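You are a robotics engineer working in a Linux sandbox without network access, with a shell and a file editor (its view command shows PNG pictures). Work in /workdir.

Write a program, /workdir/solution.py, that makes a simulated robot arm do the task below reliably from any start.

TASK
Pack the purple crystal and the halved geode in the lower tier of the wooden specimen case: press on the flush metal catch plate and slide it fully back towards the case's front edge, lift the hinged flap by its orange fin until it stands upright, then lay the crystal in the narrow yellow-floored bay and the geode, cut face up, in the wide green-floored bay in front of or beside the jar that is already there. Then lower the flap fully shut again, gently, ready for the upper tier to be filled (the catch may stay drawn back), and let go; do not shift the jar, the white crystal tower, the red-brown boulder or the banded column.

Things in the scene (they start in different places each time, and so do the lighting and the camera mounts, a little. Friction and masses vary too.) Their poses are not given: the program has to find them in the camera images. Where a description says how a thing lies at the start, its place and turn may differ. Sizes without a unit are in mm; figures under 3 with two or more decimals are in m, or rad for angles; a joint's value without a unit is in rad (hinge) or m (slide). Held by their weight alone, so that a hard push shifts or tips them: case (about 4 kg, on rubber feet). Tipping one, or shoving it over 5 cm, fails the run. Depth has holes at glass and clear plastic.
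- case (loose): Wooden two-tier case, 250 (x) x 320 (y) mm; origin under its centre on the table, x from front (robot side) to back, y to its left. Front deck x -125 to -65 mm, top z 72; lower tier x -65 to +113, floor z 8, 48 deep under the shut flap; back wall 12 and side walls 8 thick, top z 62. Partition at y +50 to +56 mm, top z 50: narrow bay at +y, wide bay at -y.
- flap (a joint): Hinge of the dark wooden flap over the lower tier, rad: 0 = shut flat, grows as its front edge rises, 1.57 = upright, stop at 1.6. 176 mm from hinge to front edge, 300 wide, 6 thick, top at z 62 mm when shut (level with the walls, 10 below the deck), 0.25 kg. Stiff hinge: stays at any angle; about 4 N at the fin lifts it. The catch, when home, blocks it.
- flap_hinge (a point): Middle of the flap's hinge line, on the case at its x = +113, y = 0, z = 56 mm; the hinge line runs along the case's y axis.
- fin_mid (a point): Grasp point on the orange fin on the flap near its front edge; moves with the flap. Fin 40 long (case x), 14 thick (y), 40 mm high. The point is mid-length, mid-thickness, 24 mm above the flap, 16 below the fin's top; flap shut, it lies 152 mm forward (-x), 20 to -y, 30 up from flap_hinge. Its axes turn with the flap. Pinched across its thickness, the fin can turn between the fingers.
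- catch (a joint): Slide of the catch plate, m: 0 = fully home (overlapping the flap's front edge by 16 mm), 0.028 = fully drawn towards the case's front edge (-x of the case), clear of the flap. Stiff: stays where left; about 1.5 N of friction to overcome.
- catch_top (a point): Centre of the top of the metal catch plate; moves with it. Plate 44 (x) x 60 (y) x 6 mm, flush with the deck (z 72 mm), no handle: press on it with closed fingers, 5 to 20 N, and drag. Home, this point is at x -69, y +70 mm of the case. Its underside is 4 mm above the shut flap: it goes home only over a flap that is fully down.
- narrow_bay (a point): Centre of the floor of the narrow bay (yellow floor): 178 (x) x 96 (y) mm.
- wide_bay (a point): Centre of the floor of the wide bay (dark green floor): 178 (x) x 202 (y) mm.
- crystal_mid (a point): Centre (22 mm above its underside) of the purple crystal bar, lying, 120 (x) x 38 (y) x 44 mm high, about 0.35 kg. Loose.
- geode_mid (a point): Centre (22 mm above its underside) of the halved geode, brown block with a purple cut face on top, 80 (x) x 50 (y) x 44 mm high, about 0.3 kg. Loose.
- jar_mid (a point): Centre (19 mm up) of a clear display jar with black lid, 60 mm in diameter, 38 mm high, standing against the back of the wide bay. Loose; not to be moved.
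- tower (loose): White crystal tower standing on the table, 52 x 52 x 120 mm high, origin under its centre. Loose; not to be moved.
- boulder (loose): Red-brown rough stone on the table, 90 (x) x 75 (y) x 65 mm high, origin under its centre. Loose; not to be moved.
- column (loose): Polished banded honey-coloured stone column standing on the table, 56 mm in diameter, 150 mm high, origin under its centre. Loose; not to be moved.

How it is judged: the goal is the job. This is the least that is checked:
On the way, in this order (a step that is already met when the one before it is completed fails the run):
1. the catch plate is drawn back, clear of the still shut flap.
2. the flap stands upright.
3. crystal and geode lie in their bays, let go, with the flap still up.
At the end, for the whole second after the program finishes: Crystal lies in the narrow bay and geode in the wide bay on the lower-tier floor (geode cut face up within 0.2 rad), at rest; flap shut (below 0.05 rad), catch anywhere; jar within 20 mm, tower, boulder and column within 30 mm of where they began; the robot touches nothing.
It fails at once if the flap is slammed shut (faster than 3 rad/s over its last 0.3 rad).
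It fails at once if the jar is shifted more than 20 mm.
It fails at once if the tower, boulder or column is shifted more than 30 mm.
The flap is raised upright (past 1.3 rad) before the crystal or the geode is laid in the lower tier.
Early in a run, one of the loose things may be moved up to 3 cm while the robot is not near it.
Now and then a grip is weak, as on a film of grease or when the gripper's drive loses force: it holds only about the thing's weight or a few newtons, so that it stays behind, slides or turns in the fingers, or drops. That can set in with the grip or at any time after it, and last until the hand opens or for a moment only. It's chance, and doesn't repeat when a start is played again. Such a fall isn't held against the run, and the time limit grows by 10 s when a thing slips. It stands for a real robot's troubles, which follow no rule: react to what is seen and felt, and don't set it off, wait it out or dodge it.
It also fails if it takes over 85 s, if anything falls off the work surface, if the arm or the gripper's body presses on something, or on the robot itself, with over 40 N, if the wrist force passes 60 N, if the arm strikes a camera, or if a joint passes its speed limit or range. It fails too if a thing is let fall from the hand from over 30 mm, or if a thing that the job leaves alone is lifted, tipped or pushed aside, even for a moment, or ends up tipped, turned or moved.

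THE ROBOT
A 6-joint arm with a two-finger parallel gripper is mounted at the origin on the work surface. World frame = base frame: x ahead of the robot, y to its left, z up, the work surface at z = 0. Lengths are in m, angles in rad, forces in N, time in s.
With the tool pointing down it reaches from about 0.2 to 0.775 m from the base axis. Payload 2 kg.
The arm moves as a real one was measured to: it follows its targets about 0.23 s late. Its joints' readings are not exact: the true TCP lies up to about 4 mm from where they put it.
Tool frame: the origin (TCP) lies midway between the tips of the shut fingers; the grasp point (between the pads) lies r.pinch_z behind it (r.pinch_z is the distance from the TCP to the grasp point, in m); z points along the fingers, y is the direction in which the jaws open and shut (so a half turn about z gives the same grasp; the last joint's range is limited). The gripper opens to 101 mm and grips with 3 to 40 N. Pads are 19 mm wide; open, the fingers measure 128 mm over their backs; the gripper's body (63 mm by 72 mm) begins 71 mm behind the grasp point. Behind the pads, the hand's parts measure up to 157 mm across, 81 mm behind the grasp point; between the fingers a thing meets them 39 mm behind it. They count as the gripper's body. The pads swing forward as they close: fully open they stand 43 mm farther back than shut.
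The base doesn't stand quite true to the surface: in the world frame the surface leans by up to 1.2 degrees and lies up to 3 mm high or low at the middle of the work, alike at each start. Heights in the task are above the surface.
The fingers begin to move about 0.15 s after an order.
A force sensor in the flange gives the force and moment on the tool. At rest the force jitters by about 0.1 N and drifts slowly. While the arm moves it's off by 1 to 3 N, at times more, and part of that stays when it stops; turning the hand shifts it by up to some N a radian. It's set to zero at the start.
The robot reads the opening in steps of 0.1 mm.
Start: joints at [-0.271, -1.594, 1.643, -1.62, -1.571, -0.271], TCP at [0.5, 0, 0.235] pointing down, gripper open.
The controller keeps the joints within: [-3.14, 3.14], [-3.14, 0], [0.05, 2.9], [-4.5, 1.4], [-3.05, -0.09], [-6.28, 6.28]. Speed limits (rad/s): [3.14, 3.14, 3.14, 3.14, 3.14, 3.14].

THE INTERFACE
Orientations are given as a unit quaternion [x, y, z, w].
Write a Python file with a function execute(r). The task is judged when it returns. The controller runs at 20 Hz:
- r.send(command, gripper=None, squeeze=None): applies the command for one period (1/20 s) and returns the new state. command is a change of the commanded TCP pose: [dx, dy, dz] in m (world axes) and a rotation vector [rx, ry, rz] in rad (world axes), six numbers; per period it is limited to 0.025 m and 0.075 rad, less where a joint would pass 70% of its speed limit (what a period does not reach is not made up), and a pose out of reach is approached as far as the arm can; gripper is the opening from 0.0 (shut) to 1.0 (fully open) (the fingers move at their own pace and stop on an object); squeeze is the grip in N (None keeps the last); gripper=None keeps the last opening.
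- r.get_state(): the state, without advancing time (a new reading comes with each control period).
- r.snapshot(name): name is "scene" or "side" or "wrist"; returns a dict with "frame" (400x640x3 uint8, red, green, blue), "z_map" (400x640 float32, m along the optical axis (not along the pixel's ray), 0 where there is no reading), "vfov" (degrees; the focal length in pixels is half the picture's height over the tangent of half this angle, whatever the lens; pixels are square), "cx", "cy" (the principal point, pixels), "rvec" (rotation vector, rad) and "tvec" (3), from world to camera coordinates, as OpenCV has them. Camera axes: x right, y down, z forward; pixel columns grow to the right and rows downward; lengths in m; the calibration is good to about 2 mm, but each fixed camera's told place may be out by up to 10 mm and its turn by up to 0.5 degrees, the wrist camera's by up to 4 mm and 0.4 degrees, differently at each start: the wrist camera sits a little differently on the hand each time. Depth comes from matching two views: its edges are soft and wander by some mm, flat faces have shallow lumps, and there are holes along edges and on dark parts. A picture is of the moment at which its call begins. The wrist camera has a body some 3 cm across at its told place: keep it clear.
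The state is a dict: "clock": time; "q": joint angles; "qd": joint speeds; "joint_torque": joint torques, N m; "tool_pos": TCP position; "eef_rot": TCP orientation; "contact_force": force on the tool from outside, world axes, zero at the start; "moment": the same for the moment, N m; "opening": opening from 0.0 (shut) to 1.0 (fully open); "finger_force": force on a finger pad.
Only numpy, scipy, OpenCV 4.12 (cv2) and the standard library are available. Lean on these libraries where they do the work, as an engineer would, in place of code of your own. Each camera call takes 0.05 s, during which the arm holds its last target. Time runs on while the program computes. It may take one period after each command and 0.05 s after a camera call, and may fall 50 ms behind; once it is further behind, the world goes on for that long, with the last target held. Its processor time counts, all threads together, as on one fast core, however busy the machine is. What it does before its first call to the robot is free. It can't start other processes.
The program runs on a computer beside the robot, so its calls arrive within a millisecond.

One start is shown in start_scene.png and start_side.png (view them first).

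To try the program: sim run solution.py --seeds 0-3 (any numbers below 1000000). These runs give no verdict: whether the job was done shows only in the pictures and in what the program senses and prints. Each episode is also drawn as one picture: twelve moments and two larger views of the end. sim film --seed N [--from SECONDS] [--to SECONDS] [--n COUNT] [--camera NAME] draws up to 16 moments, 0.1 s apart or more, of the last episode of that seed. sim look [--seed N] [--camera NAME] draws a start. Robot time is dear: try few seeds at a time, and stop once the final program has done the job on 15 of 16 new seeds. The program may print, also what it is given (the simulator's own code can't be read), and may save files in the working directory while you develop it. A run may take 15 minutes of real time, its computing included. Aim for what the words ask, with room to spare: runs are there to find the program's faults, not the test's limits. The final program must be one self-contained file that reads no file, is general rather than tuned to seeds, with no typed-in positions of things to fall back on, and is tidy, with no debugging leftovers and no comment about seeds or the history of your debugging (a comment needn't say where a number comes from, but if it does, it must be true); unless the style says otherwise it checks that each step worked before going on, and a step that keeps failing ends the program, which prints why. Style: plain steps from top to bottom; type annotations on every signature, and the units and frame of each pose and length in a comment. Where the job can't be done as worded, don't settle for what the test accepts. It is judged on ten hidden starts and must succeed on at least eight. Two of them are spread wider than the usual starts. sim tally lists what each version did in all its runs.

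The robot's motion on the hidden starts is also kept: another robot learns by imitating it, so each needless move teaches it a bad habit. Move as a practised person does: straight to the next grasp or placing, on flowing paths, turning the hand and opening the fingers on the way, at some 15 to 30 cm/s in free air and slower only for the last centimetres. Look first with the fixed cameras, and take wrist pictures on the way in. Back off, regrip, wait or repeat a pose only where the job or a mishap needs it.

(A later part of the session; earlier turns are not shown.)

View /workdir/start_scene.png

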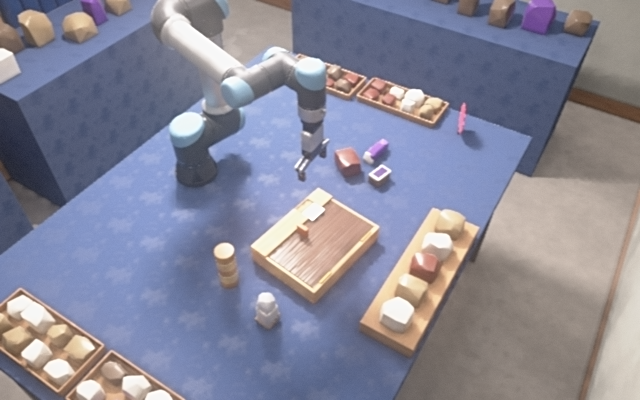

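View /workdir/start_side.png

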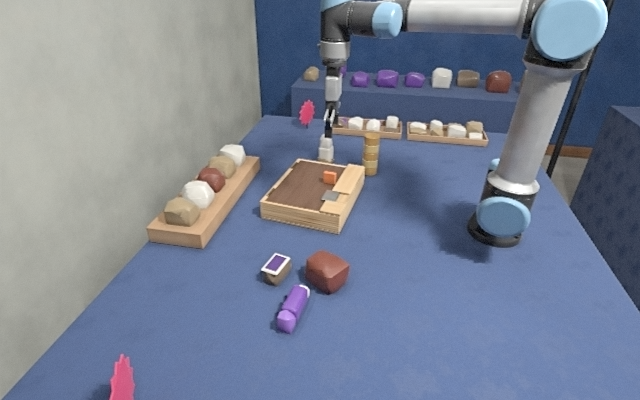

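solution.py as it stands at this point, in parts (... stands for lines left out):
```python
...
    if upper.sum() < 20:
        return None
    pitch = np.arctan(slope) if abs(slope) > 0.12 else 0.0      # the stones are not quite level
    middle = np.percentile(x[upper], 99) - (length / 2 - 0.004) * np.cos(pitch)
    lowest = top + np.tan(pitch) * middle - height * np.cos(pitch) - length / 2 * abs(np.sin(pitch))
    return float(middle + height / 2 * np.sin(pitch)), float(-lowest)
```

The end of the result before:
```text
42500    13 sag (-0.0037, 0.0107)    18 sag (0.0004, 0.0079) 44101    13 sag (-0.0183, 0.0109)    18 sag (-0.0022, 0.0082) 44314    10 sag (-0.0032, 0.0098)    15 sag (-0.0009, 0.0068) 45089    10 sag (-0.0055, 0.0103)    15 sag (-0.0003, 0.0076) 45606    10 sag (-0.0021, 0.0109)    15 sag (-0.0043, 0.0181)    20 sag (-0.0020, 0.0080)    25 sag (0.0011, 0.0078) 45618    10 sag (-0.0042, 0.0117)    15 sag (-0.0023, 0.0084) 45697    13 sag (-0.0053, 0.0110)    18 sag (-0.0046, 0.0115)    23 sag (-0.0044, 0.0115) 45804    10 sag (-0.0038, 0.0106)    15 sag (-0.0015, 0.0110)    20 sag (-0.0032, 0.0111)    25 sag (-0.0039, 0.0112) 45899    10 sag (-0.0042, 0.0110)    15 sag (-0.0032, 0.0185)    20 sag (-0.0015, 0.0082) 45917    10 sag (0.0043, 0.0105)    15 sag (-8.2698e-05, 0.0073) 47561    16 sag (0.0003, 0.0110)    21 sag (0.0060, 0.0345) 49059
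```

```bash
cd /workdir; sed -i 's/(length \/ 2 - 0.004) \* np.cos/(length \/ 2 - 0.006) * np.cos/' solution.py; sed -n 1,480p solution.py
```

```bash
cd /workdir; sed -n '481,830p' solution.py
```

```bash
cd /workdir; sed -n '831,$p' solution.py
```

```text
"""Pack the crystal and the geode in the specimen case.

Lengths are in m, angles in rad, forces in N, times in s. Frames:
  table frame  the robot's base frame, levelled so that the work surface is z = 0
  case frame   origin under the case's centre, x from its front to its back, y to its left
  tool frame   origin at the TCP, z along the fingers, y along the jaws' travel
The fingers always point down, so a hand pose is [x, y, z, yaw] of the TCP in the table
frame; yaw is the heading of the tool's x axis, the side on which the wrist camera sits.
"""
from __future__ import annotations

from dataclasses import dataclass, replace
from functools import cached_property
from itertools import product
from typing import Any, Callable, Sequence

import cv2
import numpy as np
from scipy.ndimage import gaussian_filter1d
from scipy.spatial import ConvexHull
from scipy.spatial.transform import Rotation

cv2.setNumThreads(1)
Array = np.ndarray

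# The case (m, case frame).
CASE_HALF = (0.125, 0.160)
DECK_BACK, DECK_TOP, WALL_TOP, FLOOR = -0.065, 0.072, 0.062, 0.008
HINGE_X, HINGE_Z = 0.113, 0.056
FLAP_LENGTH, FLAP_HALF_WIDTH, FLAP_THICKNESS = 0.176, 0.150, 0.006
FIN_Y, FIN_ALONG, FIN_ABOVE = -0.020, 0.152, 0.030   # fin_mid from the hinge line
FIN_THICKNESS = 0.014
CATCH_X, CATCH_Y, CATCH_TRAVEL, CATCH_HALF_LENGTH = -0.069, 0.070, 0.028, 0.022
SHUT, UPRIGHT = 0.0, 1.57                            # rad, of the flap

# The hand (m, tool frame) and its pace.
FULL_OPENING = 0.101
REACH = 0.775                                        # m from the base axis
PERIOD = 0.05                                        # s
FAST, NEAR, SLOW = 0.28, 0.17, 0.10                  # m/s: free air, near things, last stretch
ACCELERATION = 0.9                                   # m/s^2
TURN_RATE = 1.35                                     # rad/s
MARGIN = 0.028                                       # m kept from things in passing
TRIES = 4


@dataclass(frozen=True)
class Thing:
    """Something to pack."""
    name: str
    size: tuple[float, float, float]      # m: length, width, height
    bay: tuple[float, float]              # m, case frame: y limits of its bay
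    spot: tuple[float, float]             # m, case frame: where its centre is to lie


CRYSTAL = Thing("crystal", (0.120, 0.038, 0.044), (0.056, 0.152), (0.016, 0.102))
GEODE = Thing("geode", (0.080, 0.050, 0.044), (-0.152, 0.050), (-0.009, -0.051))


class Failed(Exception):
    """A step did not work, and the program cannot go on."""


class NoRoom(Failed):
    """The fingers do not fit beside a thing."""


# ---------------------------------------------------------------- geometry

def turn(yaw: float) -> Array:
    """Matrix of a turn by yaw (rad) about z."""
    c, s = np.cos(yaw), np.sin(yaw)
    return np.array([[c, -s, 0.0], [s, c, 0.0], [0.0, 0.0, 1.0]])


def nearest_yaw(yaw: float, near: float, period: float = np.pi) -> float:
    """Of yaw plus whole periods, the angle closest to near (all rad)."""
    return yaw + period * round((near - yaw) / period)


@dataclass(frozen=True)
class Frame:
    """A level frame: origin x, y (m) and yaw (rad) in the table frame."""
    x: float
    y: float
    yaw: float

    def origin(self) -> Array:
        """The origin (m, table frame)."""
        return np.array([self.x, self.y, 0.0])

    def to_table(self, points: Array | Sequence[float]) -> Array:
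        """Points (m) from this frame into the table frame."""
        return np.asarray(points) @ turn(self.yaw).T + self.origin()

    def from_table(self, points: Array) -> Array:
        """Points (m) from the table frame into this frame."""
        return (points - self.origin()) @ turn(self.yaw)

    def distance(self, other: Frame) -> float:
        """Distance (m) between the two origins."""
        return float(np.hypot(self.x - other.x, self.y - other.y))

    def pose(self, point: Array | Sequence[float], near_yaw: float) -> Array:
        """Hand pose at a point (m, this frame), jaws along y, turned least from near_yaw."""
        return np.append(self.to_table(point), nearest_yaw(self.yaw, near_yaw))


def under(hand: Array) -> Frame:
    """The frame on the table under a hand pose, x towards the wrist camera."""
    return Frame(hand[0], hand[1], hand[3])


def pad_setback(opening: float) -> float:
    """How far (m) the fingertips stand behind the TCP at an opening (m)."""
    link, shut = 0.055, 0.058
    return link * (np.sqrt(1 - shut ** 2) - np.sqrt(1 - (shut + opening / 2 / link) ** 2))


def fin_point(angle: float) -> Array:
    """fin_mid (m, case frame) with the flap at angle (rad)."""
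    c, s = np.cos(angle), np.sin(angle)
    return np.array([HINGE_X - FIN_ALONG * c + FIN_ABOVE * s, FIN_Y,
                     HINGE_Z + FIN_ALONG * s + FIN_ABOVE * c])


def case_height(local: Array, rim: float) -> Array:
    """Height (m) of the open case under points (m, case frame), its parts widened by rim (m)."""
    x, y = local[..., 0], local[..., 1]
    inside = (abs(x) <= CASE_HALF[0] + rim) & (abs(y) <= CASE_HALF[1] + rim)
    return inside * np.select(
        [x >= HINGE_X - 0.004 - rim, x <= DECK_BACK + rim, abs(y) >= 0.152 - rim, abs(y - 0.053) <= 0.003 + rim],
        [HINGE_Z + FLAP_LENGTH, DECK_TOP, WALL_TOP, 0.050], FLOOR)


def raised(pose: Array, by: float) -> Array:
    """The hand pose moved up by a height (m)."""
    return pose + [0.0, 0.0, by, 0.0]


# ---------------------------------------------------------------- pictures

@dataclass(frozen=True)
class View:
    """A picture with its camera's pose."""
    image: Array        # red, green, blue
    depth: Array        # m along the optical axis
    focal: float        # pixels
    centre: Array       # principal point, pixels
    axes: Array         # columns: the camera's axes in the table frame
    origin: Array       # m, table frame

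    def moved(self, rotation: Array, shift: Array) -> View:
        """The same picture with the camera rotated, then shifted (m)."""
        return replace(self, axes=rotation @ self.axes, origin=rotation @ self.origin + shift)

    def halved(self) -> View:
        """The same picture at half the resolution."""
        return replace(self, image=self.image[::2, ::2], depth=self.depth[::2, ::2],
                       focal=self.focal / 2, centre=self.centre / 2)

    def project(self, points: Array) -> tuple[Array, Array]:
        """Pixels and depths (m) of points (m, table frame)."""
        local = (points - self.origin) @ self.axes
        depth = np.maximum(local[..., 2], 1e-3)
        return local[..., :2] / depth[..., None] * self.focal + self.centre, depth

    @cached_property
    def points(self) -> Array:
        """What each pixel sees (m, table frame); the camera's own place where depth is missing."""
        rows, cols = self.depth.shape
        right = ((np.arange(cols) - self.centre[0]) / self.focal).astype(np.float32)
        down = ((np.arange(rows) - self.centre[1]) / self.focal).astype(np.float32)[:, None]
        local = cv2.merge([right * self.depth, down * self.depth, np.ascontiguousarray(self.depth)])
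        return cv2.transform(local, np.column_stack([self.axes, self.origin]))

    @cached_property
    def shares(self) -> tuple[Array, Array, Array, Array]:
        """Red, green and blue as shares of the brightness, and the brightness."""
        red, green, blue = cv2.split(cv2.GaussianBlur(self.image, (3, 3), 0).astype(np.float32))
        light = red + green + blue + 15
        return red / light, green / light, blue / light, light

    @cached_property
    def purple(self) -> Array:
        red, green, blue, _ = self.shares
        return (red - green > 0.015) & (blue - red > 0.025) & (blue - green > 0.06)

    @cached_property
    def solid(self) -> Array:
        """Pixels that have depth and are not the blue table cloth."""
        red, green, blue, _ = self.shares
        return (self.depth > 0) & ~((blue - red > 0.06) & (green > red))

    @cached_property
    def firm(self) -> Array:
        """Solid pixels away from the smeared depth along outlines."""
        spread = cv2.morphologyEx(cv2.medianBlur(np.ascontiguousarray(self.depth), 3),
                                  cv2.MORPH_GRADIENT, np.ones((3, 3)))
        return self.solid & (spread < 9 * self.depth / self.focal)


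def take_view(r: Any, name: str) -> View:
    """A picture, with the camera's told pose in the base frame."""
    shot = r.snapshot(name)
    axes = cv2.Rodrigues(np.asarray(shot["rvec"], float))[0].T
    focal = shot["frame"].shape[0] / 2 / np.tan(np.radians(shot["vfov"]) / 2)
    return View(shot["frame"], shot["z_map"], focal, np.array([shot["cx"], shot["cy"]]),
                axes, -axes @ shot["tvec"])


def levelling(view: View) -> tuple[Array, Array]:
    """Rotation and shift (m) that bring the cloth seen in the view to z = 0."""
    small = view.halved().halved()
    cloth = small.points[~small.solid & (small.depth > 0)].astype(float)
    cloth = cloth[(abs(cloth[:, 2]) < 0.04) & (np.hypot(cloth[:, 0], cloth[:, 1]) < 0.8)]
    if len(cloth) < 200:
        raise Failed("the table is not in view")
    terms = np.column_stack([cloth[:, :2], np.ones(len(cloth))])
    keep = abs(cloth[:, 2] - np.median(cloth[:, 2])) < 0.012
    for _ in range(4):
        plane = np.linalg.lstsq(terms[keep], cloth[keep, 2], rcond=None)[0]
        misfit = abs(terms @ plane - cloth[:, 2])
        keep = misfit < 3 * np.median(misfit[keep])
    rotation = Rotation.from_rotvec([-plane[1], plane[0], 0.0]).as_matrix()
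    return rotation, np.array([0.0, 0.0, -plane[2]])


def mount_error(view: View, state: dict) -> Array:
    """How far (m, tool frame) the open pads appear from where they are, in a wrist view."""
    near = cv2.erode(((view.depth > 0) & (view.depth < 0.21)).astype(np.uint8), np.ones((3, 3))) > 0
    hand = (view.points[near] - state["tool_pos"]) @ Rotation.from_quat(state["eef_rot"]).as_matrix()
    corners = []
    for side in (1, -1):
        finger = hand[side * hand[:, 1] > 0.04]
        pad = finger[abs(finger[:, 2] + 0.061) < 0.007]
        if len(pad) < 100:
            return np.zeros(3)
        front = np.percentile(pad[:, 0], 75)
        face = pad[(abs(pad[:, 0] - front + 0.0095) < 0.0045) & (abs(pad[:, 1]) < 0.057), 1]
        if len(face) < 10:
            return np.zeros(3)
        inner = np.median(face)
        edge = (abs(finger[:, 0] - front) < 0.0025) & (abs(finger[:, 1] - inner - side * 0.007) < 0.004)
        corners.append([front, inner, np.percentile(finger[edge, 2], 98)])
    usual = [0.0093, 0.0, -0.0484]   # m, tool frame: this measure's mean over several mountings
    return np.clip(np.mean(corners, axis=0) - usual, -0.005, 0.005)


def best_rectangle(points: Array, around: tuple[float, float], span: float, cell: float,
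                   size: Sequence[float], yaws: Array) -> tuple[Frame, float]:
    """The rectangle of a size (m) that the points fill best, with a free rim, and its score.

    Points and around are in m, table frame; span is half the side of the searched square
    and cell its grid step (m). A score of 1 is a perfect match.
    """
    count = int(2 * span / cell) | 1
    middle = count // 2
    index = np.rint((points[:, :2] - around) / cell).astype(int) + middle
    index = index[((index >= 0) & (index < count)).all(axis=1)]
    grid = np.zeros((count, count), np.float32)
    grid[index[:, 1], index[:, 0]] = 1
    grid = cv2.morphologyEx(grid, cv2.MORPH_CLOSE, np.ones((3, 3)))
    inner = tuple(int(side / cell) | 1 for side in size)
    outer = (inner[0] + 6, inner[1] + 6)
    best = (Frame(*around, 0.0), -np.inf)
    for yaw in yaws:
        turned = cv2.warpAffine(grid, cv2.getRotationMatrix2D((middle, middle), np.degrees(yaw), 1), grid.shape)
        inside, whole = (cv2.boxFilter(turned, -1, box, normalize=False, borderType=cv2.BORDER_CONSTANT)
                         for box in (inner, outer))
        _, score, _, (col, row) = cv2.minMaxLoc(2 * inside - whole)
        score /= inner[0] * inner[1]
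        if score > best[1]:
            x, y, _ = Frame(*around, yaw).to_table([(col - middle) * cell, (row - middle) * cell, 0])
            best = (Frame(x, y, yaw), score)
    return best


def rough_case(views: Sequence[View]) -> Frame:
    """The shut case, from the heights that the fixed cameras see."""
    tops = np.vstack([v.points[v.solid & (abs(v.points[..., 2] - 0.066) < 0.018)] for v in views])
    tops = tops[np.hypot(tops[:, 0], tops[:, 1]) < 0.9]
    case, score = best_rectangle(tops, (REACH / 2, 0.0), 0.6, 0.008,
                                 2 * np.array(CASE_HALF), np.arange(-1.2, 1.21, 0.06))
    if score < 0.5:
        raise Failed("the case is not in view")
    return case


def fit_case(view: View, case: Frame) -> Frame | None:
    """The case's pose refined on its outline against the cloth; None if too little of it shows."""
    half_x, half_y = CASE_HALF
    outline = [((end * half_x, y), (end, 0)) for end in (-1, 1) for y in np.linspace(-0.145, 0.145, 30)]
    outline += [((x, side * half_y), (0, side)) for side in (-1, 1) for x in np.linspace(-0.115, 0.115, 24)]
    spots, normals = (np.pad(np.array(part, float), ((0, 0), (0, 1))) for part in zip(*outline))
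    facing = ((case.from_table(view.origin) - spots) * normals).sum(axis=1) > 0
    spots[:, 2] = np.where(facing, 0.002, np.where(spots[:, 0] < DECK_BACK, DECK_TOP, WALL_TOP))
    levers = np.column_stack([normals[:, :2], np.cross(spots, normals)[:, 2]])
    blueness = cv2.GaussianBlur(view.image[..., 2].astype(np.float32) - view.image[..., 0], (3, 3), 0)
    pixel = np.linalg.norm(case.from_table(view.origin)) / view.focal   # m on the case
    for reach in (max(0.04, 15 * pixel), 15 * pixel):
        steps = np.linspace(-reach, reach, 61)
        pixels, depths = view.project(case.to_table(spots[:, None] + steps[:, None] * normals[:, None]))
        pixels = pixels.astype(np.float32)
        profile = cv2.remap(blueness, pixels, None, cv2.INTER_LINEAR, borderValue=np.nan)
        seen = cv2.remap(view.depth, pixels, None, cv2.INTER_NEAREST)
        profile[(seen > 0) & (seen < depths - 0.07)] = np.nan
        rise = np.nan_to_num(profile[:, 6:] - profile[:, :-6])
        rise[~(profile[:, np.minimum(np.arange(55) + 12, 60)] > 0)] = 0
        strength = rise.max(axis=1)
        peak = np.maximum(rise - 0.7 * strength[:, None], 0) + 1e-9
        offsets = peak @ steps[3:-3] / peak.sum(axis=1) - 0.7 * pixel    # blur fattens the wood
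        found = strength > 8
        change = np.zeros(3)
        for scale in (reach, reach / 3, reach / 6, 2 * pixel):
            weight = found / (1 + ((levers @ change - offsets) / scale) ** 2) ** 2
            normal = levers.T @ (levers * weight[:, None]) + np.diag([1e-2, 1e-2, 1e-4])
            change = np.linalg.solve(normal, levers.T @ (weight * offsets))
        x, y, _ = case.to_table([change[0], change[1], 0])
        case = Frame(x, y, case.yaw + change[2])
    agree = found & (abs(levers @ change - offsets) < 0.002 + pixel)
    return case if (abs(normals[agree, :2]).sum(axis=0) >= 7).all() else None


def flap_angle(view: View, case: Frame) -> float | None:
    """The flap's angle (rad) in a wrist view; None if too little of it shows."""
    small = view.halved().halved()
    local = case.from_table(small.points[small.depth > 0.1]) - [HINGE_X, 0, HINGE_Z]
    radius = np.hypot(local[:, 0], local[:, 2])
    keep = (abs(local[:, 1]) < 0.14) & (abs(local[:, 1] - FIN_Y) > 0.05) & (radius > 0.06) & (radius < 0.165)
    bearing, radius = np.arctan2(local[keep, 2], -local[keep, 0]), radius[keep]
    camera = case.from_table(view.origin)
    sees_top = bearing < np.arctan2(camera[2] - HINGE_Z, HINGE_X - camera[0])
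    angles = bearing - sees_top * FLAP_THICKNESS / radius
    counts, edges = np.histogram(angles, np.arange(-0.1, 1.75, 0.03))
    counts = np.convolve(counts, np.ones(3), "same")
    if counts.max() < 40:
        return None
    return float(np.median(angles[abs(angles - edges[counts.argmax()] - 0.015) < 0.06]))


def catch_travel(view: View, case: Frame) -> float:
    """How far (m) the catch is drawn back, from its rear edge in a wrist view."""
    small = view.halved()
    x, y, z = case.from_table(small.points[small.depth > 0]).T
    deck = z[(abs(x + 0.085) < 0.015) & (abs(abs(y - CATCH_Y) - 0.05) < 0.012) & (abs(z - DECK_TOP) < 0.008)]
    if len(deck) < 20:
        return 0.0
    plate = x[(abs(x - CATCH_X) < 0.03) & (abs(y - CATCH_Y) < 0.02) & (abs(z - np.median(deck)) < 0.003)]
    return CATCH_X + CATCH_HALF_LENGTH - np.percentile(plate, 98) if len(plate) > 20 else 0.0


@dataclass(frozen=True)
class Sighting:
    """Where a thing lies."""
    frame: Frame            # under its centre, x along its length
    top: float              # m above the table
    tilt: float = 0.0       # rad, of its upper side
    face_up: bool = True    # False if the geode shows its brown rind on top


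def off_hand(view: View, arm: Arm) -> Array:
    """Firm pixels that show something standing on the table, other than the robot."""
    points, hand, opening = view.points, arm.pose(), arm.opening()
    x, y, z = np.moveaxis(under(hand).from_table(points).astype(np.float32), -1, 0)
    above_tips = z - hand[2] - pad_setback(opening)
    pads = (abs(x) < 0.02) & (abs(abs(y) - opening / 2 - 0.011) < 0.015) & (above_tips > -0.008)
    links = (abs(x) < 0.045) & (abs(y) < 0.09) & (above_tips > 0.03)
    radius = np.hypot(points[..., 0], points[..., 1])
    return view.firm & ~pads & ~links & (z > 0.018) & (z < 0.18) & (radius > 0.23) & (radius < 0.9)


def purple_patches(view: View) -> list[tuple[Thing, Sighting, int]]:
    """Purple patches low over the table: which thing, roughly where, and how many pixels.

    The geode's face is told from the crystal by the pale rim around it.
    """
    mask = cv2.morphologyEx(view.purple.astype(np.uint8), cv2.MORPH_OPEN, np.ones((3, 3)))
    count, labels, boxes, _ = cv2.connectedComponentsWithStats(mask)
    patches = []
    for label in range(1, count):
        left, upper, width, height, pixels = boxes[label]
        box = np.s_[max(upper - 4, 0):upper + height + 4, max(left - 4, 0):left + width + 4]
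        patch = labels[box] == label
        points = view.points[box][patch & (view.depth[box] > 0)]
        if len(points) < 15:
            continue
        middle = np.median(points, axis=0)
        if not (0.015 < middle[2] < 0.14 and 0.2 < np.hypot(*middle[:2]) < 0.85 and middle[0] > -0.1):
            continue
        rays = points - view.origin
        flat = view.origin + rays * (middle[2] - view.origin[2]) / rays[:, 2:]
        spreads, axes = np.linalg.eigh(np.cov(flat[:, :2].T))
        area = 12 * np.sqrt(abs(spreads.prod()))
        if area < 4e-4:
            continue
        red, _, blue, light = (share[box] for share in view.shares)
        ring = (cv2.dilate(patch.astype(np.uint8), np.ones((5, 5))) > 0) & ~patch
        pale = (blue - red < 0.07) & (light > np.median(light[patch]))
        thing = GEODE if area < 0.003 and pale[ring].mean() > 0.55 else CRYSTAL
        frame = Frame(*flat[:, :2].mean(axis=0), np.arctan2(axes[1, 1], axes[0, 1]))
        patches.append((thing, Sighting(frame, float(np.percentile(points[:, 2], 90))), int(pixels)))
    return patches


def outline_of(points: Array) -> tuple[Frame, float]:
    """The least rectangle around points (m, table frame), x along its length, and that length (m)."""
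    (x, y), sides, degrees = cv2.minAreaRect(points[:, :2].astype(np.float32) * 1000)
    return Frame(x / 1000, y / 1000, np.radians(degrees + 90 * (sides[1] > sides[0]))), max(sides) / 1000


def low_block(points: Array, crystal: Sighting | None) -> Sighting | None:
    """The geode by its size alone, among points (m, table frame) that stand beside the case."""
    cells = np.rint(points[:, :2] / 0.01).astype(int) + 100
    grid = np.zeros((201, 201), np.uint8)
    grid[cells[:, 0], cells[:, 1]] = 1
    labels = cv2.connectedComponents(cv2.dilate(grid, np.ones((3, 3))))[1][cells[:, 0], cells[:, 1]]
    for label in np.argsort(-np.bincount(labels)):
        blob = points[labels == label]
        if len(blob) < 15:
            break
        frame, extent = outline_of(blob)
        top = float(np.percentile(blob[:, 2], 90))
        taken = crystal is not None and frame.distance(crystal.frame) < 0.05
        if 0.033 < top < 0.056 and 0.05 < extent < 0.11 and np.hypot(frame.x, frame.y) < REACH and not taken:
            return Sighting(frame, top)
    return None


def upper_plane(local: Array, half_length: float, half_width: float) -> Array | None:
    """Slopes along x and y, and height (m), of the points (m) in a rectangle about their origin."""
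    inside = local[(abs(local[:, 0]) < half_length) & (abs(local[:, 1]) < half_width)]
    if len(inside) < 20:
        return None
    return np.linalg.lstsq(np.column_stack([inside[:, :2], np.ones(len(inside))]), inside[:, 2], rcond=None)[0]


def measure(view: View, arm: Arm, case: Frame, thing: Thing, guess: Frame) -> Sighting | None:
    """A thing's exact place in a fresh wrist view; None if it isn't near the guess."""
    length, width, _ = thing.size
    usable = off_hand(view, arm)
    red, _, blue, _ = view.shares
    points, blueness = view.points[usable], (blue - red)[usable]
    loose = points[:, 2] > case_height(case.from_table(points), 0.005) + 0.008
    points, blueness = points[loose], blueness[loose]

    # Start from its purple if that shows, and take the points near its upper side.
    patches = [(pixels, seen.frame) for kind, seen, pixels in purple_patches(view)
               if kind is thing and seen.frame.distance(guess) < 0.12]
    seed = max(patches, key=lambda patch: patch[0])[1] if patches else guess
    local = seed.from_table(points)
    plane = upper_plane(local, 0.025, 0.008) if patches else None
    slopes = np.zeros(2) if plane is None else plane[:2] * (abs(plane[:2]) > 0.15)
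    heights, distance = local[:, 2] - local[:, :2] @ slopes, np.hypot(local[:, 0], local[:, 1])
    core = heights[distance < (0.02 if patches else 0.035)]
    if len(core) < 20:
        return None
    top = np.percentile(core, 85)
    upper = (abs(heights - top) < 0.014) & (distance < length / 2 + 0.04)
    points, blueness = points[upper], blueness[upper]

    # A rectangle of its size parts it from its neighbours; its outline then gives the pose.
    frame, score = best_rectangle(points, (seed.x, seed.y), 0.1, 0.004, (length, width), np.arange(0, np.pi, 0.13))
    own = (abs(frame.from_table(points)[:, :2]) < [length / 2 + 0.009, width / 2 + 0.009]).all(axis=1)
    if score < 0.35 or own.sum() < 50:
        return None
    points, blueness = points[own], blueness[own]
    frame, extent = outline_of(points)
    local = frame.from_table(points)
    plane = upper_plane(local, 0.3 * length, 0.3 * width)
    if plane is None or abs(extent - length) > 0.028:
        return None
    top += seed.from_table(frame.origin())[:2] @ slopes
    tilt = np.hypot(*plane[:2]) if thing is GEODE else abs(plane[0])
    middle = (abs(local[:, :2]) < [0.3 * length, 0.3 * width]).all(axis=1)
    return Sighting(frame, float(top), float(np.arctan(tilt)), bool(np.median(blueness[middle]) > -0.02))


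def seat_in_hand(view: View, hand: Array, thing: Thing) -> tuple[float, float] | None:
    """How a held thing sits, from a wrist view at a hand pose; None if it isn't seen.
```

```text

    Gives its centre's place along the tool's x axis and its lowest point's depth below the TCP (m).
    """
    length, _, height = thing.size
    x, y, z = under(hand).from_table(view.points[view.firm]).T
    z = z - hand[2]
    ridge = (abs(y) < 0.006) & (abs(x - 0.005) < 0.022) & (abs(z - 0.015) < 0.035)
    if ridge.sum() < 20:
        return None
    slope, top = np.polyfit(x[ridge], z[ridge], 1)
    upper = (abs(y) < 0.012) & (abs(z - top - slope * x) < 0.008) & (x < length)
    if upper.sum() < 20:
        return None
    pitch = np.arctan(slope) if abs(slope) > 0.12 else 0.0      # the stones are not quite level
    middle = np.percentile(x[upper], 99) - (length / 2 - 0.006) * np.cos(pitch)
    lowest = top + np.tan(pitch) * middle - height * np.cos(pitch) - length / 2 * abs(np.sin(pitch))
    return float(middle + height / 2 * np.sin(pitch)), float(-lowest)


# ---------------------------------------------------------------- keeping clear
# Obstacles are upright pins: rows of x, y and top (m, table frame).

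def pins(points: Array, cell: float) -> Array:
    """The highest of the points (m, table frame) in each cell (m) of a grid."""
    points = points[np.argsort(-points[:, 2])]
    cells = np.floor(points[:, :2] / cell).astype(int) @ [1, 100000]
    return points[np.unique(cells, return_index=True)[1]].astype(float)


def case_pins(case: Frame) -> Array:
    """The case with its flap upright."""
    half_x, half_y = CASE_HALF
    flap_top = HINGE_Z + FLAP_LENGTH
    rows = [(-half_x, half_y, DECK_TOP), (-0.095, half_y, DECK_TOP), (DECK_BACK, half_y, DECK_TOP),
            (half_x, half_y, WALL_TOP), (HINGE_X - 0.003, FLAP_HALF_WIDTH, flap_top),
            (HINGE_X + 0.008, FLAP_HALF_WIDTH, flap_top)]
    local = [(x, y, top) for x, half, top in rows for y in np.linspace(-half, half, 27)]
    for x in np.linspace(-half_x, half_x, 26):
        local += [(x, y, DECK_TOP if x < DECK_BACK else WALL_TOP) for y in (-half_y, -0.152, 0.152, half_y)]
        local += [(x, y, 0.050) for y in (0.050, 0.056)]
    local += [(HINGE_X + x, FIN_Y, flap_top) for x in (0.02, 0.033, 0.046)]
    return case.to_table(np.array(local))


def beside_case(points: Array, case: Frame, rim: float) -> Array:
    """The points (m, table frame) that are more than rim (m) from the case."""
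    local = case.from_table(points)
    return points[(abs(local[:, :2]) > np.array(CASE_HALF) + rim).any(axis=1)]


def apart_from(points: Array, thing: Thing, seen: Sighting, rim: float) -> Array:
    """The points (m, table frame) that are more than rim (m) from a thing."""
    outside = (abs(seen.frame.from_table(points)[:, :2]) > np.array(thing.size[:2]) / 2 + rim).any(axis=1)
    return points[outside | (points[:, 2] > seen.top + 0.015)]


def hand_boxes(opening: float) -> list[list[float]]:
    """The hand at an opening (m) as upright boxes.

    Each is centre x, y, half sizes x, y and underside height, in m from the TCP along the
    axes of the hand pose (x towards the camera, z up).
    """
    tips = pad_setback(opening)
    return [[0.0, 0.0, 0.010, opening / 2 + 0.014, tips],           # pads
            [0.0, 0.0, 0.010, opening / 2 + 0.018, tips + 0.030],   # finger roots
            [0.0, 0.0, 0.015, opening / 2 + 0.028, tips + 0.043],   # knuckles
            [0.0, 0.0, 0.040, 0.040, 0.086],                        # body
            [0.060, -0.021, 0.040, 0.018, 0.155]]                   # wrist camera


def gaps(poses: Array, boxes: Sequence[Sequence[float]], obstacles: Array) -> tuple[Array, Array]:
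    """Level and upright gaps (m), indexed by hand pose, box and pin."""
    boxes = np.array(boxes, np.float32)[None, :, :, None]
    poses = poses.astype(np.float32)[:, :, None, None]
    obstacles = obstacles.astype(np.float32)
    dx, dy = obstacles[:, 0] - poses[:, 0], obstacles[:, 1] - poses[:, 1]
    c, s = np.cos(poses[:, 3]), np.sin(poses[:, 3])
    level = np.maximum(abs(c * dx + s * dy - boxes[:, :, 0]) - boxes[:, :, 2],
                       abs(c * dy - s * dx - boxes[:, :, 1]) - boxes[:, :, 3])
    return level, poses[:, 2] + boxes[:, :, 4] - obstacles[:, 2]


def clearance(pose: Array, boxes: Sequence[Sequence[float]], obstacles: Array) -> float:
    """The least gap (m) between the boxes at a hand pose and the obstacles."""
    return float(np.maximum(*gaps(pose[None], boxes, obstacles)).min(initial=1.0))


def route(start: Array, goal: Array, boxes: Sequence[Sequence[float]], obstacles: Array,
          case: Frame) -> list[Array]:
    """Hand poses of an arch from over start to over goal that clears the obstacles.

    It may bow towards the case's front, where that is shorter than climbing over the flap.
    """
    t = np.linspace(0, 1, 21)
    line = start + (goal - start) * t[:, None]
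    low, high = line[:, :2].min(axis=0) - 0.22, line[:, :2].max(axis=0) + 0.15
    obstacles = obstacles[((obstacles[:, :2] > low) & (obstacles[:, :2] < high)).all(axis=1)]
    floor = 0.055 - min(box[4] for box in boxes)
    arches = []
    for bow in (0.0, 0.05, 0.1):
        path = line.copy()
        path[:, :3] -= np.outer(4 * t * (1 - t), turn(case.yaw)[:, 0] * bow)
        path[:, 2] = 0.0
        level, upright = gaps(path, boxes, obstacles)
        need = np.where(level < MARGIN, MARGIN - upright, floor).max(axis=(1, 2), initial=floor)
        need[[0, -1]] = np.maximum(need[[0, -1]], [start[2], goal[2]])
        outline = np.vstack([np.column_stack([t, need]), [[0, -1], [1, -1]]])
        crest = np.sort([i for i in ConvexHull(outline).vertices if i < len(t)])
        path[:, 2] = np.interp(t, t[crest], need[crest])
        length = np.linalg.norm(np.diff(np.vstack([start, path, goal])[:, :3], axis=0), axis=1).sum()
        arches.append((length, list(path)))
    return min(arches, key=lambda arch: arch[0])[1]


# ---------------------------------------------------------------- the arm

def rounded(corners: Sequence[Array], speeds: Sequence[float]) -> tuple[Array, Array]:
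    """Dense hand poses along straight legs with rounded corners, and each one's speed (m/s)."""
    legs = np.linalg.norm(np.diff(corners, axis=0) * [1, 1, 1, FAST / TURN_RATE], axis=1) + 1e-6
    marks = np.concatenate([[0], np.cumsum(legs)])
    along = np.linspace(0, marks[-1], int(marks[-1] / 0.003) + 4)
    poses = np.column_stack([np.interp(along, marks, column) for column in np.transpose(corners)])
    padded = np.pad(poses, ((20, 20), (0, 0)), "reflect", reflect_type="odd")
    leg = np.clip(np.searchsorted(marks, along) - 1, 0, len(legs) - 1)
    return gaussian_filter1d(padded, 5, axis=0)[20:-20], np.asarray(speeds)[leg]


def within_reach(poses: Array) -> tuple[Array, Array]:
    """Hand poses, lowered where the arm would be fully stretched, and the elbow's angles (rad)."""
    stretch, wrist_above_shoulder = 0.817, 0.170     # m; the second with the TCP at z = 0
    outward = np.sqrt(np.maximum(poses[:, 0] ** 2 + poses[:, 1] ** 2 - 0.133 ** 2, 0)) - 0.100
    ceiling = np.sqrt(np.maximum((stretch - 0.004) ** 2 - outward ** 2, 0)) - wrist_above_shoulder
    poses = np.column_stack([poses[:, :2], np.clip(ceiling, poses[:, 2] - 0.02, poses[:, 2]), poses[:, 3]])
    return poses, 2 * np.arccos(np.minimum(np.hypot(outward, poses[:, 2] + wrist_above_shoulder) / stretch, 1))


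def timed(poses: Array, caps: Array, start_speed: float, end_speed: float) -> Array:
    """One hand pose for each control period along dense poses, within speed caps (m/s)."""
    poses, elbow = within_reach(poses)
    steps = np.diff(poses, axis=0) * [1, 1, 1, FAST / TURN_RATE]
    lengths = np.maximum(np.linalg.norm(steps, axis=1), 1e-7)
    last_joint = np.diff(poses[:, 3] - np.arctan2(poses[:, 1], poses[:, 0]))
    least_time = np.max([np.linalg.norm(steps[:, :3], axis=1) / caps[1:], abs(steps[:, 3]) / FAST,
                         abs(last_joint) / 1.9, abs(np.diff(elbow)) / 1.7, np.full(len(steps), 1e-7)], axis=0)
    speed = np.concatenate([[start_speed], lengths / least_time])
    speed[-1] = min(speed[-1], end_speed)
    bend = np.linalg.norm(np.diff(steps / lengths[:, None], axis=0), axis=1) / lengths[1:]
    speed[1:-1] = np.minimum(speed[1:-1], np.sqrt(1.5 * ACCELERATION / (bend + 1e-6)))
    for i in range(len(steps)):
        speed[i + 1] = min(speed[i + 1], np.sqrt(speed[i] ** 2 + 2 * ACCELERATION * lengths[i]))
    for i in reversed(range(len(steps))):
        speed[i] = min(speed[i], np.sqrt(speed[i + 1] ** 2 + 2 * ACCELERATION * lengths[i]))
    clock = np.concatenate([[0], np.cumsum(2 * lengths / np.maximum(speed[1:] + speed[:-1], 1e-3))])
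    ticks = np.linspace(0, clock[-1], int(np.ceil(clock[-1] / PERIOD)) + 1)[1:]
    return np.column_stack([np.interp(ticks, clock, column) for column in poses.T])


class Arm:
    """The robot, driven in hand poses (table frame). It starts by calibrating the wrist camera."""

    def __init__(self, r: Any) -> None:
        self.r = r
        self.state = r.get_state()
        view = take_view(r, "wrist")
        self.mount_error = mount_error(view, self.state)            # m, tool frame
        view = view.moved(np.eye(3), -self.tool_axes() @ self.mount_error)
        self.level, self.lift = levelling(view)                     # base frame to table frame
        self.first_view = view.moved(self.level, self.lift)
        self.target = np.zeros(4)                                   # commanded hand pose
        self.target = self.pose()
        self.speed = 0.0                                            # m/s, commanded
        self.jaws, self.squeeze = FULL_OPENING, 20.0                # m and N, commanded

    def tool_axes(self) -> Array:
        """Columns: the tool's axes in the base frame."""
        return Rotation.from_quat(self.state["eef_rot"]).as_matrix()

    def pose(self) -> Array:
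        """The measured hand pose."""
        axes = self.tool_axes()
        yaw = nearest_yaw(np.arctan2(axes[1, 0], axes[0, 0]), self.target[3], 2 * np.pi)
        return np.append(self.level @ self.state["tool_pos"] + self.lift, yaw)

    def opening(self) -> float:
        """The measured gap between the pads (m)."""
        return self.state["opening"] * FULL_OPENING

    def force(self) -> Array:
        """The force on the tool (N, base frame), with the sensor's drift."""
        return np.asarray(self.state["contact_force"])

    def look(self) -> View:
        """A wrist view in the table frame."""
        self.state = self.r.get_state()
        shift = self.lift - self.tool_axes() @ self.mount_error
        return take_view(self.r, "wrist").moved(self.level, shift)

    def step(self, pose: Array) -> None:
        """Command a hand pose for one period."""
        change = pose - self.target
        change /= max(1.0, np.linalg.norm(change[:3]) / 0.024, abs(change[3]) / 0.074)
        self.state = self.r.send([*(change[:3] @ self.level), 0.0, 0.0, change[3]],
                                 gripper=self.jaws / FULL_OPENING, squeeze=self.squeeze)
        self.target = self.target + change
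        self.speed = float(np.linalg.norm(change[:3])) / PERIOD

    def wait(self, seconds: float, until: Callable[[], bool] = lambda: False) -> bool:
        """Hold still for a time (s) or until a condition holds; says whether it came to hold."""
        for _ in range(round(seconds / PERIOD)):
            if until():
                return True
            self.step(self.target)
        return until()

    def move(self, poses: Sequence[Array], speeds: Sequence[float], end_speed: float = 0.0,
             stop: Callable[[], bool] = lambda: False) -> bool:
        """Flow through hand poses at each leg's speed (m/s); False if stop cut the move short."""
        for pose in timed(*rounded([self.target, *poses], speeds), self.speed, end_speed):
            self.step(pose)
            if stop():
                return False
        return True

    def halt(self, rise: float = 0.0) -> None:
        """Take the target back to where the hand is, or a height (m) above that."""
        pose = raised(self.pose(), rise)
        while abs(self.target - pose).max() > 1e-6:
            self.step(pose)
        self.speed = 0.0

    def settle(self, within: float, stop: Callable[[], bool] = lambda: False) -> None:
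        """Let the arm catch up with its target to within a distance (m)."""
        self.wait(0.8, lambda: stop() or np.linalg.norm(self.pose()[:3] - self.target[:3]) < within)

    def grip(self, squeeze: float) -> float:
        """Close the fingers with a force (N); the gap (m) at which they stop."""
        self.jaws, self.squeeze = 0.0, squeeze
        self.wait(0.2)
        for _ in range(30):
            before = self.opening()
            self.step(self.target)
            if abs(self.opening() - before) < 0.0004:
                break
        return self.opening()

    def release(self, opening: float, meanwhile: Callable[[], None] = lambda: None) -> None:
        """Order the fingers to an opening (m) and wait until they have let go."""
        held = self.opening()
        self.jaws = opening
        self.step(self.target)
        meanwhile()
        self.wait(0.6, lambda: self.opening() > min(held + 0.004, opening - 0.001))

    def lower(self, poses: Sequence[Array], speeds: Sequence[float], within: float,
              stop: Callable[[], bool] = lambda: False) -> bool:
        """Move down and settle to within a distance (m); gives way, and False, if the hand meets something."""
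        free = self.force()

        def bumped() -> bool:
            push = self.force() - free
            return push[2] > 9.0 or np.hypot(push[0], push[1]) > 12.0

        if self.move(poses, speeds, stop=lambda: bumped() or stop()):
            self.settle(within, bumped)
        if bumped():
            self.halt(0.004)
            self.settle(0.001)
            return False
        return not stop()

    def touch_down(self, speed: float, depth: float, sink: float) -> float | None:
        """Creep down (m/s) by at most depth (m) until something is met, and stay sink (m) below there.

        Gives the vertical force (N) read before the touch, or None if nothing was met.
        """
        readings = [self.force()[2]]
        for _ in range(int(depth / speed / PERIOD)):
            self.step(raised(self.target, -speed * PERIOD))
            free = float(np.median(readings[-6:]))
            if self.force()[2] - free > 2.8:
                self.step(np.array([*self.target[:2], self.pose()[2] - sink, self.target[3]]))
                return free
            readings.append(self.force()[2])
        return None


# ---------------------------------------------------------------- what is known of the scene

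class Scene:
    """The case, the things to pack and the obstacles, as last seen (table frame)."""

    def __init__(self, arm: Arm) -> None:
        self.arm = arm
        told = {name: take_view(arm.r, name) for name in ("scene", "side")}
        self.corrections = {name: levelling(view) for name, view in told.items()}
        views = {name: view.moved(*self.corrections[name]) for name, view in told.items()}
        rough = rough_case(list(views.values()))
        fits = {name: fit_case(view, rough) or rough for name, view in views.items()}
        self.case = fit_case(arm.first_view, fits["side"]) or fits["side"]
        # Shift each fixed camera so that it sees the case where the wrist camera does.
        for name, fit in fits.items():
            rotation, shift = self.corrections[name]
            self.corrections[name] = rotation, shift + [self.case.x - fit.x, self.case.y - fit.y, 0.0]
        self.things: dict[Thing, Sighting] = {}
        self.clutter = np.zeros((0, 3))         # pins of all that stands beside the case
        self.take_stock([view.moved(*self.corrections[name]) for name, view in told.items()])

    def fixed_views(self) -> list[View]:
        return [take_view(self.arm.r, name).moved(*fix) for name, fix in self.corrections.items()]

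    def note_clutter(self, views: Sequence[View]) -> Array:
        """Note what the fixed views show standing beside the case; gives its points (m)."""
        points = np.vstack([small.points[off_hand(small, self.arm)] for small in map(View.halved, views)])
        points = beside_case(points, self.case, 0.025)
        self.clutter = pins(points, 0.012) * [1.0, 1.0, 1.1]    # these cameras round off narrow tops
        return points

    def take_stock(self, views: Sequence[View]) -> None:
        """Note the obstacles, and the crystal and the geode, while both lie on the table."""
        points = self.note_clutter(views)
        patches = [patch for view in views for patch in purple_patches(view)]
        for thing, seen, _ in sorted(patches, key=lambda patch: patch[2]):
            self.things[thing] = seen
        if GEODE not in self.things and (block := low_block(points, self.things.get(CRYSTAL))):
            self.things[GEODE] = block

    def recheck_case(self, views: Sequence[View], tolerance: float) -> None:
        """Follow the case if every view finds it moved by more than a tolerance (m)."""
        fits = [fit_case(view, self.case) for view in views]
        if all(fit and fit.distance(self.case) > tolerance for fit in fits):
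            self.case = Frame(*np.mean([(fit.x, fit.y, fit.yaw) for fit in fits], axis=0))

    def survey(self) -> None:
        """Look at the whole table again with the fixed cameras."""
        views = self.fixed_views()
        self.recheck_case(views, 0.008)
        self.take_stock(views)

    def watch_obstacles(self) -> None:
        """Look at the case and the obstacles again with the fixed cameras."""
        views = self.fixed_views()
        self.recheck_case(views, 0.008)
        self.note_clutter(views)

    def refind(self, thing: Thing) -> None:
        """Look for a lost thing with the fixed cameras: purple, near, and not the other thing."""
        views = self.fixed_views()
        last = self.things[thing].frame
        patches = [(pixels, seen) for view in views for _, seen, pixels in purple_patches(view)
                   if seen.frame.distance(last) < 0.3 and not self.is_other(thing, seen)]
```

```text
        if patches:
            self.things[thing] = max(patches, key=lambda patch: patch[0])[1]

    def is_other(self, thing: Thing, found: Sighting) -> bool:
        """Whether what was found is really the other of the two things to pack."""
        point = np.array([[found.frame.x, found.frame.y, found.top]])
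        return any(len(apart_from(point, other, seen, 0.012)) == 0
                   for other, seen in self.things.items() if other is not thing)

    def locate(self, view: View, thing: Thing) -> Sighting | None:
        """Measure a thing in a fresh wrist view, and note it; None if it is not found."""
        seen = measure(view, self.arm, self.case, thing, self.things[thing].frame)
        if seen is None or self.is_other(thing, seen):
            return None
        self.things[thing] = seen
        return seen

    def obstacles(self) -> Array:
        return np.vstack([self.clutter, case_pins(self.case)])


# ---------------------------------------------------------------- the steps

FIN_OPENING = 0.042     # m between the pads on the way to the fin


def fin_pose(scene: Scene, angle: float) -> Array:
    """Hand pose that pinches the fin with the flap at an angle (rad)."""
    drop = scene.arm.r.pinch_z + pad_setback(FIN_THICKNESS)
    return raised(scene.case.pose(fin_point(angle), scene.arm.target[3]), -drop)


def draw_catch(arm: Arm, scene: Scene) -> None:
    """Press on the catch with shut fingers and drag it to the front; ends on the way to the fin."""
    press, travel = 12.0, 0.0       # N, m
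    for _ in range(TRIES):
        arm.jaws = 0.0
        spot = [CATCH_X - travel, CATCH_Y, DECK_TOP]
        hover = raised(scene.case.pose(spot, arm.target[3]), 0.06)
        arch = route(arm.target, hover, hand_boxes(0.0) + hand_boxes(arm.opening()), scene.clutter, scene.case)
        arm.move(arch, [FAST] * len(arch), end_speed=NEAR)
        scene.recheck_case([arm.look()], 0.005)
        plate = scene.case.pose(spot, arm.target[3])
        arm.move([raised(plate, 0.03), raised(plate, 0.004)], [NEAR, SLOW])
        arm.wait(1.0, lambda: arm.opening() < 0.002 and arm.pose()[2] < plate[2] + 0.0065)
        free = arm.touch_down(0.009, 0.012, 0.0007)
        if free is not None:
            start, forward = arm.target.copy(), -turn(scene.case.yaw)[:, 0]
            stroke = CATCH_TRAVEL - travel + 0.004
            for tick in range(1, 21):
                pose = arm.target.copy()
                pose[:2] = start[:2] + forward[:2] * stroke * np.clip((tick - 1) / 13, 0, 1)
                pose[2] += 1.3e-5 * np.clip(arm.force()[2] - free - press, -12, 12)
                arm.step(pose)
                if (arm.pose() - start)[:3] @ forward > stroke - 0.003:
                    break
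        arm.jaws = FIN_OPENING
        lifted = raised(arm.target, 0.05)
        arm.move([raised(arm.target, 0.04), lifted + 0.35 * (raised(fin_pose(scene, SHUT), 0.05) - lifted)],
                 [NEAR, NEAR], end_speed=NEAR)
        view = arm.look()
        scene.recheck_case([view], 0.005)
        travel = max(catch_travel(view, scene.case), 0.0)
        print(f"the catch is drawn back by {travel * 1000:.0f} mm")
        if travel > CATCH_TRAVEL - 0.004:
            return
    raise Failed("the catch does not slide back")


def follow_arc(arm: Arm, scene: Scene, start: float, end: float, end_speed: float = 0.0,
               stop: Callable[[], bool] = lambda: False) -> bool:
    """Move along the fin's arc between two flap angles (rad); False if stop cut it short."""
    poses = []
    for angle in np.linspace(start, end, int(abs(end - start) / 0.06) + 2)[1:]:
        # Going down, the lagging arm would press the fin towards the hinge: aim a little outside.
        outward = 0.002 * (end < start) * np.clip(min(angle, UPRIGHT - angle) / 0.25, 0, 1)
        radial = (fin_point(angle) - [HINGE_X, FIN_Y, HINGE_Z]) / np.hypot(FIN_ALONG, FIN_ABOVE)
        poses.append(fin_pose(scene, angle) + np.append(turn(scene.case.yaw) @ radial * outward, 0.0))
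    return arm.move(poses, [NEAR] * len(poses), end_speed, stop)


def arc_angle(scene: Scene, hand: Array) -> float:
    """The flap angle (rad) at which the fin would be between the pads at a hand pose."""
    pinch = hand[:3] + [0.0, 0.0, scene.arm.r.pinch_z + pad_setback(FIN_THICKNESS)]
    x, _, z = scene.case.from_table(pinch) - [HINGE_X, 0.0, HINGE_Z]
    return float(np.arctan2(z, -x) - np.arctan2(FIN_ABOVE, FIN_ALONG))


def draw_fin(arm: Arm, scene: Scene, angle: float, goal: float) -> None:
    """Take the pinched fin from one flap angle to another (rad); gives up if it slips away."""
    def lost() -> bool:
        return arm.opening() < FIN_THICKNESS / 2

    creep = 0.0
    if abs(goal - angle) > 0.5:
        # The fin creeps as it turns between the pads: see by how much, and make up for it.
        start, angle = angle, goal - 0.25 * np.sign(goal - angle)
        if not follow_arc(arm, scene, start, angle, NEAR, lost):
            return
        seen = flap_angle(arm.look(), scene.case)
        creep = 0.0 if seen is None else arc_angle(scene, arm.pose()) - seen
        if abs(creep) > 0.2:
            return
    if goal == SHUT:
        # Stop with the fingertips still above the flap, and feel for its rest.
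        if follow_arc(arm, scene, angle, max(creep, -0.043), stop=lost):
            arm.settle(0.0015)
            arm.touch_down(0.008, 0.009, 0.0)
    elif follow_arc(arm, scene, angle, goal + creep + 0.015, stop=lost):
        arm.settle(0.004)


def swing_flap(arm: Arm, scene: Scene, angle: float, goal: float) -> float:
    """Swing the flap from an angle to a goal (rad) and let go; the angle that it is left at.

    The open fingers start astride the fin, and end so.
    """
    for _ in range(TRIES):
        arm.settle(0.008)
        if arm.grip(18.0 if goal == SHUT else 25.0) > FIN_THICKNESS / 2:
            draw_fin(arm, scene, angle, goal)
        arm.release(FIN_OPENING, scene.survey if goal == UPRIGHT else lambda: None)
        angle = flap_angle(arm.look(), scene.case)
        if angle is None:
            raise Failed("the flap is not in view")
        print(f"the flap is at {angle:.2f} rad")
        if abs(angle - goal) < (0.025 if goal == SHUT else 0.08):
            return angle
        arm.wait(0.5, lambda: arm.opening() > FIN_OPENING - 0.01)
        follow_arc(arm, scene, arc_angle(scene, arm.target), angle)
    raise Failed(f"the flap stays at {angle:.2f} rad")


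def open_flap(arm: Arm, scene: Scene) -> float:
    """Raise the flap by its fin; the angle (rad) that it is left at."""
    fin = fin_pose(scene, SHUT)
    arm.move([raised(fin, 0.05), fin], [NEAR, SLOW])
    return swing_flap(arm, scene, SHUT, UPRIGHT)


def over_bay(scene: Scene, thing: Thing, near_yaw: float) -> Array:
    """Hand pose (at height 0) over a thing's spot; for the crystal, with the camera away from the flap."""
    near_yaw = np.clip(near_yaw, -np.pi, np.pi)     # keeps the last joint well within its range
    pose = scene.case.pose([*thing.spot, 0.0], near_yaw)
    if thing is CRYSTAL:
        pose[3] = nearest_yaw(scene.case.yaw + np.pi, near_yaw, 2 * np.pi)
    return pose


def pick_yaw(arm: Arm, scene: Scene, thing: Thing) -> float:
    """Of the hand's ways round over a thing, the yaw (rad) with least turning and a free camera."""
    seen = scene.things[thing]

    def cost(yaw: float) -> float:
        pose = np.array([seen.frame.x, seen.frame.y, seen.top - 0.04, yaw])
        room = clearance(pose, hand_boxes(0.0)[-1:], case_pins(scene.case))
        onward = over_bay(scene, thing, yaw)[3]
        return (abs(yaw - arm.target[3]) + abs(onward - yaw) + 0.05 * abs(onward)
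                + 200 * max(0.04 - room, 0.0))

    yaws = nearest_yaw(seen.frame.yaw, 0.0) + np.pi * np.arange(-2, 3)
    return float(min(yaws[abs(yaws) < 4.8], key=cost))


def choose_grasp(thing: Thing, seen: Sighting, near_yaw: float,
                 obstacles: Array) -> tuple[Array, float, float]:
    """The hand pose and opening (m) for a grasp across the thing, and the hand's clearance (m)."""
    near = obstacles[np.hypot(obstacles[:, 0] - seen.frame.x, obstacles[:, 1] - seen.frame.y) < 0.14]
    options = []
    for spare, shift, depth in product((0.026, 0.018, 0.012), (0.0, 0.008, -0.008, 0.016, -0.016), (0.030, 0.023)):
        opening = thing.size[1] + spare
        pose = seen.frame.pose([shift, 0.0, seen.top - depth - pad_setback(thing.size[1])], near_yaw)
        room = min(clearance(pose, hand_boxes(opening), near), 0.01)
        merit = room + 0.1 * spare - 0.25 * abs(shift) + 0.2 * depth
        options.append((merit, pose, opening, room))
        if len(options) == 1 and room == 0.01:
            break
    return max(options, key=lambda option: option[0])[1:]


def fly_over(arm: Arm, scene: Scene, thing: Thing) -> View:
    """Come down over a thing, turning and opening the hand; a wrist view from the way down."""
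    rough = scene.things[thing]
    opening = thing.size[1] + 0.026
    above = np.array([rough.frame.x, rough.frame.y, rough.top + 0.105, pick_yaw(arm, scene, thing)])
    arch = route(arm.target, above, hand_boxes(opening), scene.obstacles(), scene.case)

    def open_when_clear() -> bool:
        if arm.pose()[2] > arch[0][2] - MARGIN or abs(arm.target - arch[0])[:2].max() > 0.03:
            arm.jaws = opening
        return False

    arm.move([*arch, raised(arch[-1], -0.02)], [NEAR] + [FAST] * len(arch), NEAR, open_when_clear)
    return arm.look().halved()


def take_hold(arm: Arm, scene: Scene, thing: Thing, view: View) -> bool:
    """Grip the thing that the fresh wrist view has located; says whether it is between the pads."""
    seen = scene.things[thing]
    points = view.points[off_hand(view, arm)]
    points = points[points[:, 2] > case_height(scene.case.from_table(points), 0.012) + 0.008]
    nearby = apart_from(pins(points, 0.005), thing, seen, 0.009)
    others = apart_from(scene.clutter, thing, seen, 0.025)
    scene.clutter = pins(np.vstack([others, nearby]), 0.012)
    # Tall things may be hidden from the wrist camera by the hand itself.
    obstacles = np.vstack([nearby, case_pins(scene.case), others[others[:, 2] > 0.09]])
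    grasp, arm.jaws, room = choose_grasp(thing, seen, arm.target[3], obstacles)
    if room < -0.002:
        raise NoRoom(f"there is no room for the fingers beside the {thing.name}")
    aligned = raised(grasp, max(arm.target[2] - 0.035 - grasp[2], 0.06))
    if not arm.lower([aligned, raised(grasp, 0.025), grasp], [NEAR, NEAR, SLOW], 0.008):
        return False
    return abs(arm.grip(22.0) - thing.size[1]) < 0.012


def lay_in_bay(arm: Arm, scene: Scene, thing: Thing) -> bool:
    """Carry the gripped thing to its bay and set it down; says whether it stayed in the hand."""
    seen, width, start = scene.things[thing], arm.opening(), arm.target.copy()
    length, _, height = thing.size
    shift = under(start).from_table(seen.frame.origin())[0]     # m, of its centre along the tool's x
    support = min(case_height(scene.case.from_table(seen.frame.origin()), 0.0), FLOOR)
    sag = start[2] - max(seen.top - height, support)            # m, of its underside below the TCP
    spot = over_bay(scene, thing, start[3])
    along = np.append(turn(spot[3])[:, 0], 0.0)
    load = [shift, 0.0, length / 2, width / 2, -sag - length / 2 * np.sin(seen.tilt)]
    arch = route(start, raised(spot - shift * along, DECK_TOP + sag + MARGIN), hand_boxes(width) + [load],
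                 scene.obstacles(), scene.case)

    def lost() -> bool:
        return arm.opening() < width - 0.012

    def weak_at_lift() -> bool:
        return arm.state["finger_force"] < 0.5 * arm.squeeze and arm.pose()[2] < start[2] + 0.008

    held = arm.move([*arch, raised(arch[-1], -0.018)], [NEAR] + [FAST] * len(arch), SLOW,
                    lambda: lost() or weak_at_lift())
    if held:
        # If it has slid or turned in the fingers, aim with where it is now.
        seen_shift, seen_sag = seat_in_hand(arm.look().halved(), arm.pose(), thing) or (shift, sag)
        shift = seen_shift if abs(seen_shift - shift) > 0.007 else shift
        down = raised(spot - shift * along, FLOOR + (seen_sag if seen_sag > sag + 0.009 else sag))
        aligned = raised(down, max(arm.target[2] - down[2] - 0.012, 0.03))
        arm.lower([aligned, raised(down, 0.025), raised(down, 0.004)], [SLOW, NEAR, SLOW], 0.004, lost)
        held = not lost()
    elif weak_at_lift():
        arm.halt()
    if held:
        arm.touch_down(0.012, arm.target[2] - FLOOR - sag + 0.007, 0.0)
    below = under(arm.pose())
    scene.things[thing] = replace(seen, frame=Frame(*below.to_table([shift, 0.0, 0.0])[:2], below.yaw))
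    return held


def lies_in_bay(case: Frame, thing: Thing, seen: Sighting) -> bool:
    """Whether the sighted thing lies flat on the floor of its bay."""
    x, y, _ = case.from_table(seen.frame.origin())
    return (DECK_BACK < x < HINGE_X and thing.bay[0] < y < thing.bay[1]
            and seen.top < FLOOR + thing.size[2] + 0.005 and seen.tilt < 0.12
            and (seen.face_up or thing is CRYSTAL))


def pack(arm: Arm, scene: Scene, thing: Thing) -> None:
    """Move a thing into its bay, fetching it again if it slips; ends rising from the bay."""
    if thing not in scene.things:
        raise Failed(f"the {thing.name} is not in view")
    for _ in range(TRIES):
        view = fly_over(arm, scene, thing)
        seen = scene.locate(view, thing)
        if seen is None:
            print(f"the {thing.name} is not where it was last seen")
            scene.refind(thing)
            continue
        if lies_in_bay(scene.case, thing, seen):
            return
        if thing is GEODE and not seen.face_up:
            raise Failed("the geode has fallen with its cut face turned away, and cannot be righted")
        if not (take_hold(arm, scene, thing, view) and lay_in_bay(arm, scene, thing)):
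            print(f"the {thing.name} is not held")
            arm.release(max(arm.opening(), thing.size[1] + 0.012))
            arm.wait(0.2)
            scene.refind(thing)
            continue
        arm.release(arm.opening() + 0.012, scene.watch_obstacles)
        arm.move([raised(arm.target, 0.085)], [NEAR], end_speed=NEAR)
        seen = scene.locate(arm.look().halved(), thing)
        if seen is not None and lies_in_bay(scene.case, thing, seen):
            return
        print(f"the {thing.name} does not lie right")
    raise Failed(f"the {thing.name} does not end up in its bay")


def shut_flap(arm: Arm, scene: Scene, angle: float) -> None:
    """Lower the flap from an angle (rad), let go and lift the hand away."""
    arm.jaws = FIN_OPENING
    fin = fin_pose(scene, angle)
    arch = route(arm.target, raised(fin, 0.05), hand_boxes(FIN_OPENING), scene.obstacles(), scene.case)
    arm.move([*arch, raised(fin, 0.045)], [FAST] * len(arch) + [NEAR], end_speed=SLOW)
    seen = flap_angle(arm.look(), scene.case)
    angle = angle if seen is None else seen
    arm.move([raised(fin_pose(scene, angle), 0.025), fin_pose(scene, angle)], [SLOW, SLOW])
    swing_flap(arm, scene, angle, SHUT)
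    arm.move([raised(arm.target, 0.08)], [NEAR])
    arm.settle(0.01)


def execute(r: Any) -> None:
    try:
        arm = Arm(r)
        scene = Scene(arm)
        draw_catch(arm, scene)
        angle = open_flap(arm, scene)
        try:
            pack(arm, scene, CRYSTAL)
        except NoRoom:
            pack(arm, scene, GEODE)
            pack(arm, scene, CRYSTAL)
        else:
            pack(arm, scene, GEODE)
        shut_flap(arm, scene, angle)
        print("both things are packed and the flap is shut")
    except Failed as reason:
        print(f"stopped: {reason}")
```

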